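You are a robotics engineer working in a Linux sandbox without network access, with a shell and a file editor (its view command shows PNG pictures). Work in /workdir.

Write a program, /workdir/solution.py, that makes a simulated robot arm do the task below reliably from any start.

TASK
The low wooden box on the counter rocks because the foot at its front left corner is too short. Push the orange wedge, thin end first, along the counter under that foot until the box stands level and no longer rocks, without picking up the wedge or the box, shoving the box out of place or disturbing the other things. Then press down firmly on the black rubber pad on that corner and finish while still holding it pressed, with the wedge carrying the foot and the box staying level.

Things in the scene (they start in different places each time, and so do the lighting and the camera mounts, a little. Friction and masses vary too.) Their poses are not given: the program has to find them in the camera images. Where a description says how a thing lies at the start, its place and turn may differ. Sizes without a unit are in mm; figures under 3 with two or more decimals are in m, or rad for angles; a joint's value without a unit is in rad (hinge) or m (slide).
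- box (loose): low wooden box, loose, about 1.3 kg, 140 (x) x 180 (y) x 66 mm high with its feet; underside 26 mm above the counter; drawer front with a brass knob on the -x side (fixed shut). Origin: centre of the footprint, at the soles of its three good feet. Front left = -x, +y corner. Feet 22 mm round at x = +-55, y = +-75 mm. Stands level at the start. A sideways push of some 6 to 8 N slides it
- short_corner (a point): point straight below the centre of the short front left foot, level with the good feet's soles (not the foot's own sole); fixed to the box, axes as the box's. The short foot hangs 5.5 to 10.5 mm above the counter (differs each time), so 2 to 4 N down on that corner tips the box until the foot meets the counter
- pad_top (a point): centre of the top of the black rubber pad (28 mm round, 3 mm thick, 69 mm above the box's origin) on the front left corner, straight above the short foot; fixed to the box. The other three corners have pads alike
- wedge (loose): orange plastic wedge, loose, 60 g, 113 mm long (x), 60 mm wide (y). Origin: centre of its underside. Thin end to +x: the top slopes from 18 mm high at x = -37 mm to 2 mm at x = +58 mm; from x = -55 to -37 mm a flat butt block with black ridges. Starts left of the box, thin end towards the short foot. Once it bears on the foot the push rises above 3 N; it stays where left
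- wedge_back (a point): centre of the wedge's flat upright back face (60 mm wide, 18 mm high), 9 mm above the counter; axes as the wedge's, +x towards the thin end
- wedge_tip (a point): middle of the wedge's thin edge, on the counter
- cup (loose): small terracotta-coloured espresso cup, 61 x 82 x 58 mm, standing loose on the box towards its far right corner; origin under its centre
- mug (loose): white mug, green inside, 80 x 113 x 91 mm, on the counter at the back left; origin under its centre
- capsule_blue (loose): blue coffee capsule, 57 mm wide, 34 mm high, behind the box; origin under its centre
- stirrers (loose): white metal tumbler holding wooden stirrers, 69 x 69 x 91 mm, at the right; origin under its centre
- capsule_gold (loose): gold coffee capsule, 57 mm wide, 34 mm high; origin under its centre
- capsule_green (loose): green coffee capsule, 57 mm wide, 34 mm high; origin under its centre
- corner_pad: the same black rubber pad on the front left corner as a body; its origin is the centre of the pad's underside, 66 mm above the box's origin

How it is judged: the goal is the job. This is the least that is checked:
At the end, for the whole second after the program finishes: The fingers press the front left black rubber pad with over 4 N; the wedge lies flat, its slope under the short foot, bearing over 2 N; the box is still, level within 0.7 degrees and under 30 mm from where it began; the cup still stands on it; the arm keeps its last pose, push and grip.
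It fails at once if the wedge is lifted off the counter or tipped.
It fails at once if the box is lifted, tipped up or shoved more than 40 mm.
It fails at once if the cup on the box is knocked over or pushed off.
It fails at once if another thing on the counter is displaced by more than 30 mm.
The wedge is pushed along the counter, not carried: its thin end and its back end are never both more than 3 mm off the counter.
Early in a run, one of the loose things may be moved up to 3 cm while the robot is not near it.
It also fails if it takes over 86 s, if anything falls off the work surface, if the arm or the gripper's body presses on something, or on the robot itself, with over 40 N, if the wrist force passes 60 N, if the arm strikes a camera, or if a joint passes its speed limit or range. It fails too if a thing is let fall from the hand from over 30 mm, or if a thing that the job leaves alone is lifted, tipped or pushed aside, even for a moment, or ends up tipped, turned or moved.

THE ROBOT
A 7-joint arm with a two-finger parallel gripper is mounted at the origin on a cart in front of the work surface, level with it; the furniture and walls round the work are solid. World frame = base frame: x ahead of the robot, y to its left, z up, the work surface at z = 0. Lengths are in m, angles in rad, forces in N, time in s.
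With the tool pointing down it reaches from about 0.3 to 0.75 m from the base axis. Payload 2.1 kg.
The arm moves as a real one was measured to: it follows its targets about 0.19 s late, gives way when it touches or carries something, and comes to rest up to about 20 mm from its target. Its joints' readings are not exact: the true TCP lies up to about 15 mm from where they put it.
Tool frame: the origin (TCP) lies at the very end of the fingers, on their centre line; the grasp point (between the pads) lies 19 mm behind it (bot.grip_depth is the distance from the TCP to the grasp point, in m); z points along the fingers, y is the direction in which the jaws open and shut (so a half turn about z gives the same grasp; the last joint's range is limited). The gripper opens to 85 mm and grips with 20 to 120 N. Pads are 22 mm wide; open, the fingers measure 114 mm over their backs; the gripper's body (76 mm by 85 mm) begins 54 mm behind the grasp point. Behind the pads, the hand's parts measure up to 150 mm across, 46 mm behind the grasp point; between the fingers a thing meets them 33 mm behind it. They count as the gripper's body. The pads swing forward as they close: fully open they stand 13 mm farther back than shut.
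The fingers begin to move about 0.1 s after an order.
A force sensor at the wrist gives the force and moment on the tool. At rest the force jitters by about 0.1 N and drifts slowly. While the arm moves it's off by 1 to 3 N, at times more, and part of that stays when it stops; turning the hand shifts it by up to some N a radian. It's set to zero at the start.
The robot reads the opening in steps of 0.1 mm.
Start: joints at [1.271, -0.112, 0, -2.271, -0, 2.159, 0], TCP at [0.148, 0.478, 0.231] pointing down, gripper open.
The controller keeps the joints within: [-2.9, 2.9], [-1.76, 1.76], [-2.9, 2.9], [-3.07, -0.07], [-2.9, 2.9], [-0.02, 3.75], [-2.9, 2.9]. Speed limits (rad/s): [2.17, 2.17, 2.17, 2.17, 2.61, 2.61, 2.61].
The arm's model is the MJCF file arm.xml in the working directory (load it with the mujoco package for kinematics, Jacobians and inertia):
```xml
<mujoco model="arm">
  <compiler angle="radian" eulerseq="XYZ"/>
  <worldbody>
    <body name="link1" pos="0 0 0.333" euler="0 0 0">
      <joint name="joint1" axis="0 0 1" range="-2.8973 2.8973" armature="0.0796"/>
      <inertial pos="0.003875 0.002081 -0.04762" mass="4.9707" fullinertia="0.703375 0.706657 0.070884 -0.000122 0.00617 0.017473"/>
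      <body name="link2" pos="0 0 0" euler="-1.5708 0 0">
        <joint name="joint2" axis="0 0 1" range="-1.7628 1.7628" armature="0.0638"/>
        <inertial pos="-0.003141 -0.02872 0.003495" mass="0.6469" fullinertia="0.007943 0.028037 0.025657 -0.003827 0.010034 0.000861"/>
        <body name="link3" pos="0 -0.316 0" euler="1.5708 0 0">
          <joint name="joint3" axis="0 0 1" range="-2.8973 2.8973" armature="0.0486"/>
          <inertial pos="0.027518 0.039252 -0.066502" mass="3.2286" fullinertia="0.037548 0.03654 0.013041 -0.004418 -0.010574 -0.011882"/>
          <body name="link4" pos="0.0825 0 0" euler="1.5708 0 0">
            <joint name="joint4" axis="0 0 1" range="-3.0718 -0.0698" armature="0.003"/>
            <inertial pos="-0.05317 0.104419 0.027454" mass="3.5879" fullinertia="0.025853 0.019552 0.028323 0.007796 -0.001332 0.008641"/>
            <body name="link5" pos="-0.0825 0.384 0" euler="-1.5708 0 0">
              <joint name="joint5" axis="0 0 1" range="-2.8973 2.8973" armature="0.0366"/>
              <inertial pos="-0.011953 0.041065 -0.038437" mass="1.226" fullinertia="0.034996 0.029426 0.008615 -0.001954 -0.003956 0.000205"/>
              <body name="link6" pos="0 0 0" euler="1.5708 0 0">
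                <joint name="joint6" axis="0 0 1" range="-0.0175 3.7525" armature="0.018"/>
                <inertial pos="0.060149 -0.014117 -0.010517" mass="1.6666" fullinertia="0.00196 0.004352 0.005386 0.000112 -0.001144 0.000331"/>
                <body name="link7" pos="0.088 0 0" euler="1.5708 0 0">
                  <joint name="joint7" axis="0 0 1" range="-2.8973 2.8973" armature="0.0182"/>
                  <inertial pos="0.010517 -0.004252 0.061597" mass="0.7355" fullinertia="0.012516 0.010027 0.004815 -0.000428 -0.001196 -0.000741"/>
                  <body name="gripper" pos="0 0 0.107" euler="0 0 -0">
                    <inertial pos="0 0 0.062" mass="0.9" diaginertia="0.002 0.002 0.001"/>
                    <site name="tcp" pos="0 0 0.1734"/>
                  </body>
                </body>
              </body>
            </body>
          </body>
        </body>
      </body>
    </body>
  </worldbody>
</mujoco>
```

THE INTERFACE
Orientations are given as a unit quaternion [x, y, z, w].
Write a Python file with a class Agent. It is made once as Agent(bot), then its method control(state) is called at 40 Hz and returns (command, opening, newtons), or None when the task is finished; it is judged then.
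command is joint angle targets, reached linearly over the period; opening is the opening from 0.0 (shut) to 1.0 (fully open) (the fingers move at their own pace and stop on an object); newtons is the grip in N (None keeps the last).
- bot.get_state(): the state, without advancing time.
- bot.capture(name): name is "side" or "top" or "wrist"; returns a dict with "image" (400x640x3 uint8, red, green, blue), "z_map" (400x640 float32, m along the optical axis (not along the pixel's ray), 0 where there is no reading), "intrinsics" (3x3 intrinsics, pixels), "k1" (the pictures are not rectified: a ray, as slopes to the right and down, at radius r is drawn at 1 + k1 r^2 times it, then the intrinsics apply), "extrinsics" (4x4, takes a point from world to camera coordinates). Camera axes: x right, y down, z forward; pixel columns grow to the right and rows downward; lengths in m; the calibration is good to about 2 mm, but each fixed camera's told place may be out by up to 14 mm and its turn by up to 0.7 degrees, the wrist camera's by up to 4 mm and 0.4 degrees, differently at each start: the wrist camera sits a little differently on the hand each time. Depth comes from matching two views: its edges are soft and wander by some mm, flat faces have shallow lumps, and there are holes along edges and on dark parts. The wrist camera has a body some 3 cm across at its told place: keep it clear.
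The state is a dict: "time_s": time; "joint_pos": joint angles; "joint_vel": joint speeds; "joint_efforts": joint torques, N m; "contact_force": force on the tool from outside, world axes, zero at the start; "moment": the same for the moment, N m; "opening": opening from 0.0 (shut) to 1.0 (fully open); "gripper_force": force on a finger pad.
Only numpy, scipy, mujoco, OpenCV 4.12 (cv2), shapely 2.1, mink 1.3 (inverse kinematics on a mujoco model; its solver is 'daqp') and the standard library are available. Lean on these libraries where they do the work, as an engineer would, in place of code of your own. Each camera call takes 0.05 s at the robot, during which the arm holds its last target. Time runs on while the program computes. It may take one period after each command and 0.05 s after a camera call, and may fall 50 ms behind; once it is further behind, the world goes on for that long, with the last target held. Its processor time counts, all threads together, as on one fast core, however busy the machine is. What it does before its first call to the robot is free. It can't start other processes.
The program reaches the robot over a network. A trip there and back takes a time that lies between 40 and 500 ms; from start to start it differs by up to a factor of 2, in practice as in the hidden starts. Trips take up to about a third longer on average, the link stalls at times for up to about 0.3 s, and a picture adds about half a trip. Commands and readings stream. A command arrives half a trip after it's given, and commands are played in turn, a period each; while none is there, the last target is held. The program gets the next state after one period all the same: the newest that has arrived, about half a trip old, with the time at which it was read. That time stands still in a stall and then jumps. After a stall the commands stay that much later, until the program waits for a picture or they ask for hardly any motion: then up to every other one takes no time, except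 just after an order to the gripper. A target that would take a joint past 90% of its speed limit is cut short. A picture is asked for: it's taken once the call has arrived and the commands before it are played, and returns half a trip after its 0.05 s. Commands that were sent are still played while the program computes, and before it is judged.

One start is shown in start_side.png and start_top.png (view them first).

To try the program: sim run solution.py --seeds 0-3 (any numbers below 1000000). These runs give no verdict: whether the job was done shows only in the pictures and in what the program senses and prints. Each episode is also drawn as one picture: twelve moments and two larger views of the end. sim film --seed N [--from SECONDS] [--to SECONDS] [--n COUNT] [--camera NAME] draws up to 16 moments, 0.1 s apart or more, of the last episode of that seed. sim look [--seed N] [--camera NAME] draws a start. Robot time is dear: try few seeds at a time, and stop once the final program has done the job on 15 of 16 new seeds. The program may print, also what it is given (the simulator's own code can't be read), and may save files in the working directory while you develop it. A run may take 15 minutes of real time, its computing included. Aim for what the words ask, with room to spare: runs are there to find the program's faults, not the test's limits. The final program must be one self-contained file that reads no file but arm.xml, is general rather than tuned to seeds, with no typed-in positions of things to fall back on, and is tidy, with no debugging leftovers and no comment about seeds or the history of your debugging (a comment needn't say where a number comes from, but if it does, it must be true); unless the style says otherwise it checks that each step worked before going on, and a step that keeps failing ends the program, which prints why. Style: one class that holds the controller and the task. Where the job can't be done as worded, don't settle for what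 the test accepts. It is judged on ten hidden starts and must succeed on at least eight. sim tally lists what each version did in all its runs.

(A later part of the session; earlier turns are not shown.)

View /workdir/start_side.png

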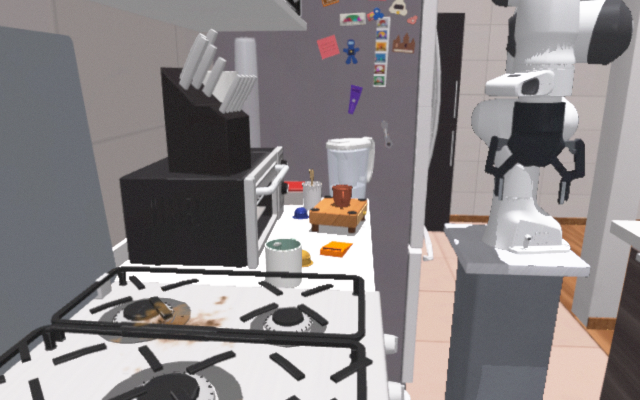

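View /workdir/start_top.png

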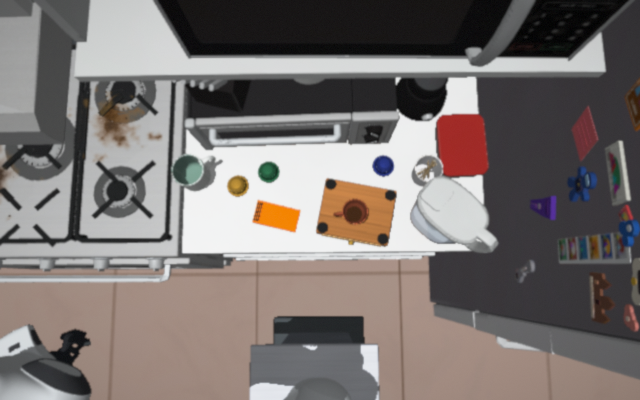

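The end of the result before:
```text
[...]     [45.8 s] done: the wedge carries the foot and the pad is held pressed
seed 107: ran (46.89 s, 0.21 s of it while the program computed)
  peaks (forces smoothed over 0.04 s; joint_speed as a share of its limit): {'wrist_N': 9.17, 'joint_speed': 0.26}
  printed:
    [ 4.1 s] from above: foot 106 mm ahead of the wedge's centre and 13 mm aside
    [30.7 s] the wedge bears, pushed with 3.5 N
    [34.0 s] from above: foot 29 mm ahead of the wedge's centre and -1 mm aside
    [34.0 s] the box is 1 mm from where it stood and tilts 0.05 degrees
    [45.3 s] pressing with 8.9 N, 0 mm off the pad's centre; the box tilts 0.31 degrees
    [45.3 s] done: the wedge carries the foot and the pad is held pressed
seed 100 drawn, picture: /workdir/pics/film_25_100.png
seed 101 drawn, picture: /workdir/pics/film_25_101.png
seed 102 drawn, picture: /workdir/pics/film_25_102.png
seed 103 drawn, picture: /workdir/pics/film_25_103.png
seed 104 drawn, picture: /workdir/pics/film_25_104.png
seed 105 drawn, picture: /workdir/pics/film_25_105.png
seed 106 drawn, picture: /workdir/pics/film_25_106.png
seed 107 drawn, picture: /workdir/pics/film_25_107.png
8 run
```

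```bash
cd /workdir; sim run solution.py --seeds 108-115 | grep -v -e steered -e drawn; sim tally; python - <<'E'
import cv2,glob,numpy as np
ims=[cv2.resize(cv2.imread(glob.glob(f'pics/film_*_{s}.png')[0])[675:],None,fx=.52,fy=.52,interpolation=cv2.INTER_AREA) for s in range(100,116)]
ims+=[ims[0]*0]*2
cv2.imwrite('dev/a.png',np.vstack([np.hstack(ims[i:i+3]) for i in range(0,18,3)]))
E
```

View /workdir/dev/a.png

```text
seed 108: ran (8.83 s, 0.17 s of it while the program computed)
  peaks (forces smoothed over 0.04 s; joint_speed as a share of its limit): {'wrist_N': 0.96, 'joint_speed': 0.27}
  printed:
    [ 4.3 s] from above: foot 108 mm ahead of the wedge's centre and 3 mm aside
    [ 6.9 s] FAILED: something stands in the way behind the wedge
seed 109: ran (44.71 s, 0.19 s of it while the program computed)
  peaks (forces smoothed over 0.04 s; joint_speed as a share of its limit): {'wrist_N': 9.25, 'joint_speed': 0.29}
  printed:
    [ 4.4 s] from above: foot 96 mm ahead of the wedge's centre and -1 mm aside
    [28.8 s] the wedge bears, pushed with 3.7 N
    [32.0 s] from above: foot 26 mm ahead of the wedge's centre and 0 mm aside
    [32.0 s] the box is 1 mm from where it stood and tilts 0.05 degrees
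    [43.1 s] pressing with 9.1 N, 0 mm off the pad's centre; the box tilts 0.25 degrees
    [43.1 s] done: the wedge carries the foot and the pad is held pressed
seed 110: ran (47.42 s, 0.06 s of it while the program computed)
  peaks (forces smoothed over 0.04 s; joint_speed as a share of its limit): {'wrist_N': 9.15, 'joint_speed': 0.27}
  printed:
    [ 4.2 s] from above: foot 94 mm ahead of the wedge's centre and -6 mm aside
    [29.8 s] the wedge bears, pushed with 3.7 N
    [33.1 s] from above: foot 37 mm ahead of the wedge's centre and -2 mm aside
    [33.1 s] the box is 1 mm from where it stood and tilts 0.04 degrees
    [45.7 s] pressing with 8.8 N, 1 mm off the pad's centre; the box tilts 0.22 degrees
    [45.7 s] done: the wedge carries the foot and the pad is held pressed
seed 111: ran (54.0 s, 0.06 s of it while the program computed)
  peaks (forces smoothed over 0.04 s; joint_speed as a share of its limit): {'wrist_N': 9.08, 'joint_speed': 0.26}
  printed:
    [ 4.6 s] from above: foot 122 mm ahead of the wedge's centre and 11 mm aside
    [37.3 s] the wedge bears, pushed with 3.4 N
    [40.6 s] from above: foot 21 mm ahead of the wedge's centre and -1 mm aside
    [40.6 s] the box is 1 mm from where it stood and tilts 0.02 degrees
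    [52.2 s] pressing with 8.8 N, 0 mm off the pad's centre; the box tilts 0.22 degrees
    [52.2 s] done: the wedge carries the foot and the pad is held pressed
seed 112: ran (48.31 s, 0.15 s of it while the program computed)
  peaks (forces smoothed over 0.04 s; joint_speed as a share of its limit): {'wrist_N': 10.1, 'joint_speed': 0.26}
  printed:
    [ 4.3 s] from above: foot 123 mm ahead of the wedge's centre and -0 mm aside
    [31.2 s] the wedge bears, pushed with 3.3 N
    [34.6 s] from above: foot 40 mm ahead of the wedge's centre and -1 mm aside
    [34.6 s] the box is 0 mm from where it stood and tilts 0.02 degrees
    [46.6 s] pressing with 9.0 N, 0 mm off the pad's centre; the box tilts 0.27 degrees
    [46.6 s] done: the wedge carries the foot and the pad is held pressed
seed 113: ran (45.94 s, 0.14 s of it while the program computed)
  peaks (forces smoothed over 0.04 s; joint_speed as a share of its limit): {'wrist_N': 9.1, 'joint_speed': 0.28}
  printed:
    [ 4.3 s] from above: foot 111 mm ahead of the wedge's centre and -6 mm aside
    [29.8 s] the wedge bears, pushed with 3.3 N
    [33.1 s] from above: foot 30 mm ahead of the wedge's centre and -1 mm aside
    [33.1 s] the box is 1 mm from where it stood and tilts 0.10 degrees
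    [44.4 s] pressing with 8.8 N, 0 mm off the pad's centre; the box tilts 0.19 degrees
    [44.4 s] done: the wedge carries the foot and the pad is held pressed
seed 114: ran (46.08 s, 0.24 s of it while the program computed)
  peaks (forces smoothed over 0.04 s; joint_speed as a share of its limit): {'wrist_N': 8.67, 'joint_speed': 0.3}
  printed:
    [ 4.0 s] from above: foot 105 mm ahead of the wedge's centre and -23 mm aside
    [30.8 s] the wedge bears, pushed with 2.8 N
    [34.0 s] from above: foot 25 mm ahead of the wedge's centre and -1 mm aside
    [34.0 s] the box is 2 mm from where it stood and tilts 0.06 degrees
    [44.5 s] pressing with 8.7 N, 0 mm off the pad's centre; the box tilts 0.26 degrees
    [44.5 s] done: the wedge carries the foot and the pad is held pressed
seed 115: ran (43.72 s, 0.14 s of it while the program computed)
  peaks (forces smoothed over 0.04 s; joint_speed as a share of its limit): {'wrist_N': 9.03, 'joint_speed': 0.27}
  printed:
    [ 4.5 s] from above: foot 114 mm ahead of the wedge's centre and 12 mm aside
    [28.0 s] the wedge bears, pushed with 3.6 N
    [31.3 s] from above: foot 43 mm ahead of the wedge's centre and 1 mm aside
    [31.3 s] the box is 1 mm from where it stood and tilts 0.07 degrees
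    [42.0 s] pressing with 8.8 N, 0 mm off the pad's centre; the box tilts 0.31 degrees
    [42.0 s] done: the wedge carries the foot and the pad is held pressed
8 run
version 1, dev/probe.py: 4 runs, on seeds 0-3; peak wrist force 0 N, highest fall 0 mm, largest shift of a thing to be left alone 0 mm
version 2, dev/probe2.py: 1 runs, on seeds 0; peak wrist force 1 N, highest fall 0 mm, largest shift of a thing to be left alone 0 mm
version 3, dev/logged.py: 1 runs, on seeds 0; peak wrist force 10 N, highest fall 0 mm, largest shift of a thing to be left alone 0 mm
version 4, dev/logged.py: 3 runs, on seeds 0-2; peak wrist force 10 N, highest fall 0 mm, largest shift of a thing to be left alone 0 mm
version 5, dev/logged.py: 6 runs, on seeds 3-8; peak wrist force 9 N, highest fall 0 mm, largest shift of a thing to be left alone 0 mm
version 6, dev/f1.py: 1 runs, on seeds 9; peak wrist force 9 N, highest fall 0 mm, largest shift of a thing to be left alone 0 mm
version 7, dev/f2.py: 1 runs, on seeds 1; peak wrist force 10 N, highest fall 0 mm, largest shift of a thing to be left alone 0 mm
version 8, solution.py as it stands: 16 runs, on seeds 100-115; peak wrist force 10 N, highest fall 0 mm, largest shift of a thing to be left alone 1 mm
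```

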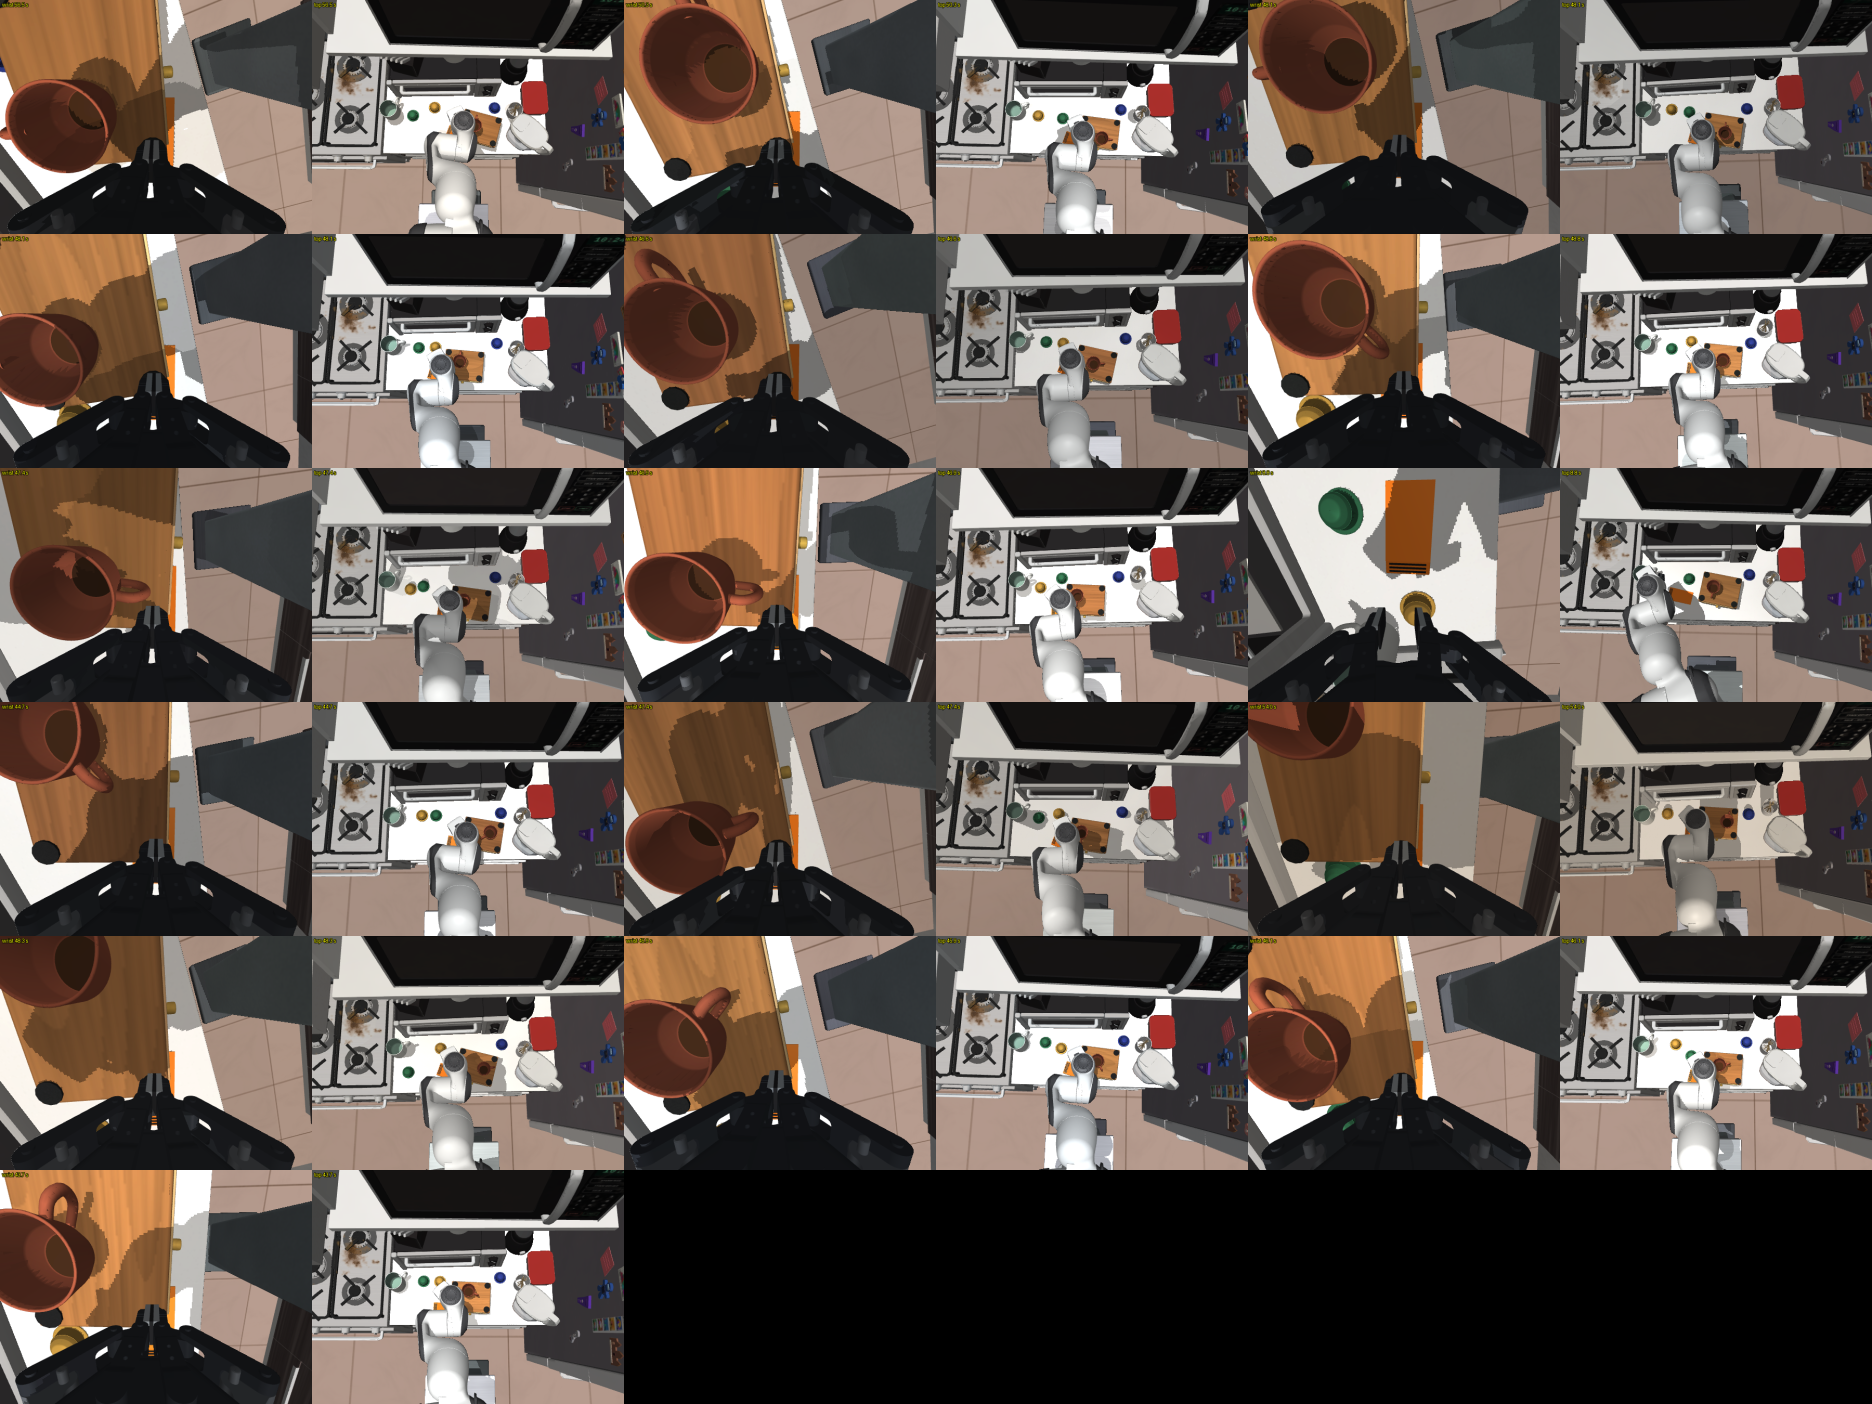

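```bash
cd /workdir; sed -n '300,$p' solution.py; grep -n -i -E "DEV|seed|pickle|open\(" solution.py
```

```text
            raise Failure("the wedge has shoved or raised the box")

    def press_pad(self, box, counter):
        """Press on the pad and keep pressing; returns whether the box stays level under it."""
        pad, heading = to_world(box, PADS[0]), self.target[3]
        self.opening = 0.0
        yield from self.move([*pad, counter + PAD_TOP + 0.04, heading])
        yield from self.move([*pad, counter + PAD_TOP + 0.011, heading], tolerance=0.002, speed=0.05)
        zero = self.force(12)
        top = yield from self.touch_down()
        if top - counter > PAD_TOP + 0.008:
            raise Failure("the hand met something above the pad")
        for tick in range(round(7 / DT)):
            force = (self.force(8) - zero)[2]
            if tick * DT > 3.5 and abs(force - PRESS_FORCE) < 1.0:
                break
            self.press = np.clip(self.press + TRIM_GAIN * DT * (PRESS_FORCE - force), 0.0, 1.5 * PRESS_FORCE)
            yield
        yield from self.wait(0.5)
        tilt = self.box_tilt(self.look("wrist"), box)
        yield from self.wait(0.5)
        force, off_centre = (self.force(16) - zero)[2], np.linalg.norm(self.pose[:2] - pad)
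        self.say(f"pressing with {force:.1f} N, {1000 * off_centre:.0f} mm off the pad's centre; "
                 f"the box tilts {tilt:.2f} degrees")
        if force < 0.6 * PRESS_FORCE or off_centre > PAD_RADIUS - 0.005:
            raise Failure("the fingers do not hold the pad pressed")
        return tilt < LEVEL

    # ---------------------------------------------------------------- motion

    def wait(self, seconds):
        for _ in range(round(seconds / DT)):
            yield

    def move(self, goal, tolerance=None, speed=0.2, lean=None):
        """Go straight to a pose; with a tolerance, also come to rest there."""
        self.yield_axis = np.zeros(3)
        start, first_lean = self.target.copy(), self.lean
        change = np.array(goal) - start
        change[3] = wrap(change[3])
        seconds = 0.5 + max(np.linalg.norm(change[:3]) / speed, abs(change[3]) / 0.8)
        for u in np.linspace(0, 1, round(seconds / DT))[1:]:
            share = u * u * (3 - 2 * u)
            self.target = start + share * change
            if lean is not None:
                self.lean = first_lean + share * (lean - first_lean)
            yield
        if tolerance is not None:
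            yield from self.settle(tolerance)

    def settle(self, tolerance=np.inf):
        """Wait until the arm is at rest within the tolerance of its target."""
        yield from self.wait(0.7)
        for _ in range(round(4 / DT)):
            error = np.linalg.norm((self.target - self.pose)[:3])
            if max(self.speeds) < 0.01 and error < tolerance:
                return
            yield
        if error > tolerance + 0.003:
            raise Failure(f"the hand stays {1000 * error:.0f} mm from its target")

    def touch_down(self):
        """Lower the fingers until they touch, and return the height at which they did."""
        zero = self.force(12)
        self.yield_axis = UP
        for _ in np.arange(0.0, 0.03, TOUCH_SPEED * DT):
            if (self.force(4) - zero)[2] > 1.8:
                return self.pose[2]
            self.target[2] -= TOUCH_SPEED * DT
            yield
        raise Failure("the fingers found nothing to touch")

    # ------------------------------------------------------------ controller

    def read(self, state):
        self.state = state
        self.data.qpos[:] = state["joint_pos"]
        mujoco.mj_kinematics(self.model, self.data)
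        tcp = self.data.site("tcp")
        self.pose = np.array([*tcp.xpos, wrap(bearing(tcp.xmat.reshape(3, 3)[:, 1]) - np.pi / 2)])
        self.forces.append(np.array(state["contact_force"]))
        self.speeds.append(np.abs(state["joint_vel"]).max())

    def force(self, samples):
        return np.mean(list(self.forces)[-samples:], axis=0)

    def resistance(self, zero, samples):
        """The force against the hand's heading."""
        return (zero - self.force(samples))[:2] @ unit(self.target[3])

    def servo(self):
        """Joint targets for the target pose, with friction and the wanted press fed forward."""
        self.update_trim()
        goal = self.target + self.trim
        azimuth = bearing(goal)
        turn = (Rotation.from_euler("yz", [-self.lean, azimuth])
                * Rotation.from_euler("xz", [np.pi, goal[3] + np.pi - azimuth])).as_matrix()
        self.tcp_task.set_target(mink.SE3.from_rotation_and_translation(mink.SO3.from_matrix(turn), goal[:3]))
        before = self.ik.q
        for _ in range(2):
            velocity = mink.solve_ik(self.ik, [self.tcp_task, self.rest_task], DT, "daqp", 1e-6)
            self.ik.integrate_inplace(velocity, DT)
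        self.slip = np.clip(self.slip + np.clip((self.ik.q - before) / 0.0004, -0.3, 0.3), -1, 1)

        flange, tip = np.zeros((6, 7)), np.zeros((3, 7))
        mujoco.mj_jacBody(self.model, self.ik.data, flange[:3], flange[3:], self.model.body("gripper").id)
        mujoco.mj_jacSite(self.model, self.ik.data, tip, None, self.model.site("tcp").id)
        stiffness = JOINT_SPRING + flange.T @ FLANGE_SPRING @ flange
        torque = TORQUE_OFFSET + FRICTION * self.slip - tip.T @ UP * self.press
        return self.ik.q + np.linalg.solve(stiffness, torque)

    def update_trim(self):
        """Integrate the distance from the recent path, which does not depend on the link's delay."""
        self.recent.append(self.target.copy())
        errors = np.array(self.recent) - self.pose
        errors[:, 3] = wrap(errors[:, 3])
        error = errors[np.argmin(np.linalg.norm(errors * [1, 1, 1, 0.05], axis=1))]
        error[:3] -= self.yield_axis * (self.yield_axis @ error[:3])
        if self.speeds[-1] < 0.1:
            dead, limit = np.array([3e-4, 3e-4, 3e-4, 3e-3]), np.array([0.02, 0.02, 0.02, 0.06])
            error = np.clip(error - np.clip(error, -dead, dead), -limit / 3, limit / 3)
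            self.trim = np.clip(self.trim + TRIM_GAIN * DT * error, -limit, limit)

    # ---------------------------------------------------------------- vision

    def look(self, camera):
        """Take a picture and level it on the counter, so that z is the height above the counter."""
        shot = self.bot.capture(camera)
        depth = shot["z_map"]
        if camera not in self.rays:
            pixels = np.dstack(np.meshgrid(np.arange(depth.shape[1]), np.arange(depth.shape[0])))
            slopes = cv2.undistortPoints(pixels.reshape(-1, 1, 2).astype(np.float32), shot["intrinsics"],
                                         np.array([shot["k1"], 0, 0, 0]))
            self.rays[camera] = np.dstack([slopes.reshape(pixels.shape), np.ones_like(depth)])
        frame = np.linalg.inv(shot["extrinsics"])
        hsv = cv2.cvtColor(cv2.GaussianBlur(shot["image"], (3, 3), 0), cv2.COLOR_RGB2HSV)
        rays = self.rays[camera] @ frame[:3, :3].T
        points = frame[:3, 3] + rays * np.where(depth > 0, depth, np.nan)[..., None]

        sample = points[::4, ::4][hsv[::4, ::4, 1] < 60]
        pivot = self.pose[:3] if camera == "wrist" else frame[:3, 3]
        near = np.linalg.norm(sample[:, :2] - frame[:2, 3], axis=1) < (0.2 if camera == "wrist" else 0.4)
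        plane = self.fit_plane(sample[near & (np.abs(sample[:, 2]) < 0.035)])
        if plane is None:
            raise Failure(f"the {camera} camera does not see the counter")
        counter = plane @ [*pivot[:2], 1.0]
        level = Rotation.align_vectors([UP], [[-plane[0], -plane[1], 1.0]])[0].as_matrix()
        shift = [*pivot[:2], 0.0] - level @ [*pivot[:2], counter]
        return SimpleNamespace(hsv=hsv, points=points @ level.T + shift, rays=rays @ level.T,
                               eye=level @ frame[:3, 3] + shift, counter=counter)

    @staticmethod
    def fit_plane(points):
        """Coefficients of z = a x + b y + c for the main, roughly level surface among the points."""
        if len(points) < 200:
            return None
        design = np.column_stack([points[:, :2], np.ones(len(points))])
        plane = np.array([0.0, 0.0, np.median(points[:, 2])])
        for band in (0.01, 0.005, 0.003, 0.002):
            inside = np.abs(design @ plane - points[:, 2]) < band
            plane = np.linalg.lstsq(design[inside], points[inside, 2], rcond=None)[0]
        return plane

    @staticmethod
    def on_plane(view, height):
        """Where each pixel's ray meets the level plane at a height."""
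        return view.eye[:2] + view.rays[..., :2] * ((height - view.eye[2]) / np.minimum(view.rays[..., 2:], -1e-3))

    @staticmethod
    def warm(view):
        """Pixels in the hues of the wedge and the wood."""
        return (view.hsv[..., 0] > 3) & (view.hsv[..., 0] < 32) & (view.hsv[..., 1] > 80) & (view.hsv[..., 2] > 25)

    def find_pads(self, view, box):
        """Centres of the pad-sized round dark patches on wood, about where the box's top is expected."""
        wood = self.warm(view) & (np.abs(view.points[..., 2] - BOX_TOP) < 0.012)
        if wood.sum() < 300:
            return np.zeros((0, 2))
        value = view.hsv[..., 2]
        dark = (value < 0.6 * np.percentile(value[wood], 80)) & (view.hsv[..., 1] < 100)
        dark &= ~(view.points[..., 2] < BOX_TOP - 0.02)
        dark = cv2.morphologyEx(dark.astype(np.uint8), cv2.MORPH_OPEN, np.ones((5, 5), np.uint8))
        flat = self.on_plane(view, PAD_TOP - 0.001).astype(np.float32)
        centres = []
        for contour in cv2.findContours(dark, cv2.RETR_EXTERNAL, cv2.CHAIN_APPROX_NONE)[0]:
            outline = flat[contour[:, 0, 1], contour[:, 0, 0]]
            centre, radius = cv2.minEnclosingCircle(outline * 1000)
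            area = cv2.contourArea(outline * 1000)
            x, y, w, h = cv2.boundingRect(contour)
            on_wood = wood[max(y - 4, 0):y + h + 4, max(x - 4, 0):x + w + 4].sum() > 0.05 * w * h
            if on_wood and 0.6 < radius / (1000 * PAD_RADIUS) < 1.35 and area > 0.6 * np.pi * radius ** 2:
                centres.append(np.array(centre) / 1000)
        centres = np.reshape(centres, (-1, 2))
        return centres[np.linalg.norm(centres - box[:2], axis=1) < 0.17]

    @staticmethod
    def pads_moved(before, after):
        """Whether the pads seen in two pictures are in different places."""
        if not len(before) or not len(after):
            return False
        return np.linalg.norm(before[:, None] - after, axis=2).min() > 0.005

    def find_box(self, view):
        """The box's (x, y, yaw) from the outline of its top, its front being the long side facing the robot."""
        wood = self.warm(view) & (np.abs(view.points[..., 2] - BOX_TOP) < 0.015)
        count, labels, stats, _ = cv2.connectedComponentsWithStats(wood.astype(np.uint8))
        if count < 2:
            return None
        top = self.on_plane(view, BOX_TOP)[labels == 1 + np.argmax(stats[1:, cv2.CC_STAT_AREA])]
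        centre, size, angle = cv2.minAreaRect((1000 * top).astype(np.float32))
        if np.abs(np.sort(size) - [140, 180]).max() > 25:
            return None
        yaw = np.radians(angle + (90 if size[0] > size[1] else 0))
        return np.array([*np.divide(centre, 1000), wrap(2 * yaw) / 2])

    def refine_box(self, view, box):
        """Put the box on its short corner's pad, turned by the pad behind that one if it shows."""
        pads = self.find_pads(view, box)
        near = pads[np.linalg.norm(pads - to_world(box, PADS[0]), axis=1) < 0.07]
        if not len(near):
            return None
        frontmost = near[np.argmin(to_local(box, near)[:, 0])]
        frame = np.array([*frontmost, box[2]])
        misses = np.linalg.norm(pads - to_world(frame, PADS[1] - PADS[0]), axis=1)
        if misses.min() < 0.02:
            frame[2] = bearing(pads[np.argmin(misses)] - frame[:2])
        return np.array([*to_world(frame, -PADS[0]), frame[2]])

    def box_tilt(self, view, box):
        """The angle between the box's top and the counter, in degrees."""
        points = view.points[self.warm(view) & (np.abs(view.points[..., 2] - BOX_TOP) < 0.008)]
        local = to_local(box, points[:, :2])
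        inner = np.all(np.abs(local) < [0.062, 0.082], axis=1)
        plane = self.fit_plane(np.column_stack([local, points[:, 2]])[inner])
        if plane is None:
            raise Failure("could not see the top of the box")
        return np.degrees(np.hypot(*plane[:2]))

    def wedge_mask(self, view, near, thinnest):
        """The largest low orange patch about a point, without its parts thinner than so many pixels."""
        low = ~((view.points[..., 2] > 0.026) | (view.points[..., 2] < -0.015))  # holes in the depth count as low
        close = np.linalg.norm(self.on_plane(view, 0.01) - near, axis=2) < 0.13
        mask = self.warm(view) & close & low
        mask = cv2.morphologyEx(mask.astype(np.uint8), cv2.MORPH_OPEN, np.ones((thinnest, thinnest), np.uint8))
        count, labels, stats, _ = cv2.connectedComponentsWithStats(mask)
        return None if count < 2 else labels == 1 + np.argmax(stats[1:, cv2.CC_STAT_AREA])

    def guess_wedge(self, view, box):
        """The wedge's rough (x, y, yaw), its thin end being the one towards the short foot."""
        mask = self.wedge_mask(view, to_world(box, PADS[0] + [0.0, 0.11]), 7)
        if mask is None:
            return None
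        centre, size, angle = cv2.minAreaRect((1000 * self.on_plane(view, 0.01)[mask]).astype(np.float32))
        if np.abs(np.sort(size) - [60, 105]).max() > 30:
            return None
        centre = np.divide(centre, 1000)
        yaw = np.radians(angle + (0 if size[0] > size[1] else 90))
        inward = bearing(to_world(box, PADS[0]) - centre)
        return np.array([*centre, inward + wrap(2 * (yaw - inward)) / 2])

    def fit_wedge(self, view, wedge):
        """Fit the wedge's silhouette to the edges where it meets the bare counter."""
        mask = self.wedge_mask(view, wedge[:2], 3)
        if mask is None:
            return None
        outline = max(cv2.findContours(mask.astype(np.uint8), cv2.RETR_EXTERNAL, cv2.CHAIN_APPROX_NONE)[0], key=len)
        columns, rows = outline[:, 0].T
        bare = (view.hsv[..., 1] < 60) & (view.hsv[..., 2] > 45) & (np.abs(view.points[..., 2]) < 0.02)
        free = cv2.dilate(bare.astype(np.uint8), np.ones((5, 5), np.uint8))[rows, columns] > 0
        free &= (rows > 1) & (columns > 1) & (rows < mask.shape[0] - 2) & (columns < mask.shape[1] - 2)
        edge = self.on_plane(view, 0.0)[rows[free], columns[free]]
        if len(edge) < 60:
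            return None
        stretch = view.eye[2] / (view.eye[2] - WEDGE_CORNERS[:, 2:])

        def distances(frame):
            shadow = view.eye[:2] + (to_world(frame, WEDGE_CORNERS[:, :2]) - view.eye[:2]) * stretch
            hull = shadow[cv2.convexHull(shadow.astype(np.float32), returnPoints=False)[:, 0]]
            sides = np.roll(hull, -1, axis=0) - hull
            normals = sides[:, ::-1] * [1, -1] / np.linalg.norm(sides, axis=1, keepdims=True)
            return 1000 * np.max(edge @ normals.T - np.sum(hull * normals, axis=1), axis=1)

        for scale in (10.0, 1.0):
            wedge = least_squares(distances, wedge, loss="cauchy", f_scale=scale, x_scale=[1e-3, 1e-3, 0.02]).x
        return wedge if np.mean(np.abs(distances(wedge)) < 2.0) > 0.55 else None
```

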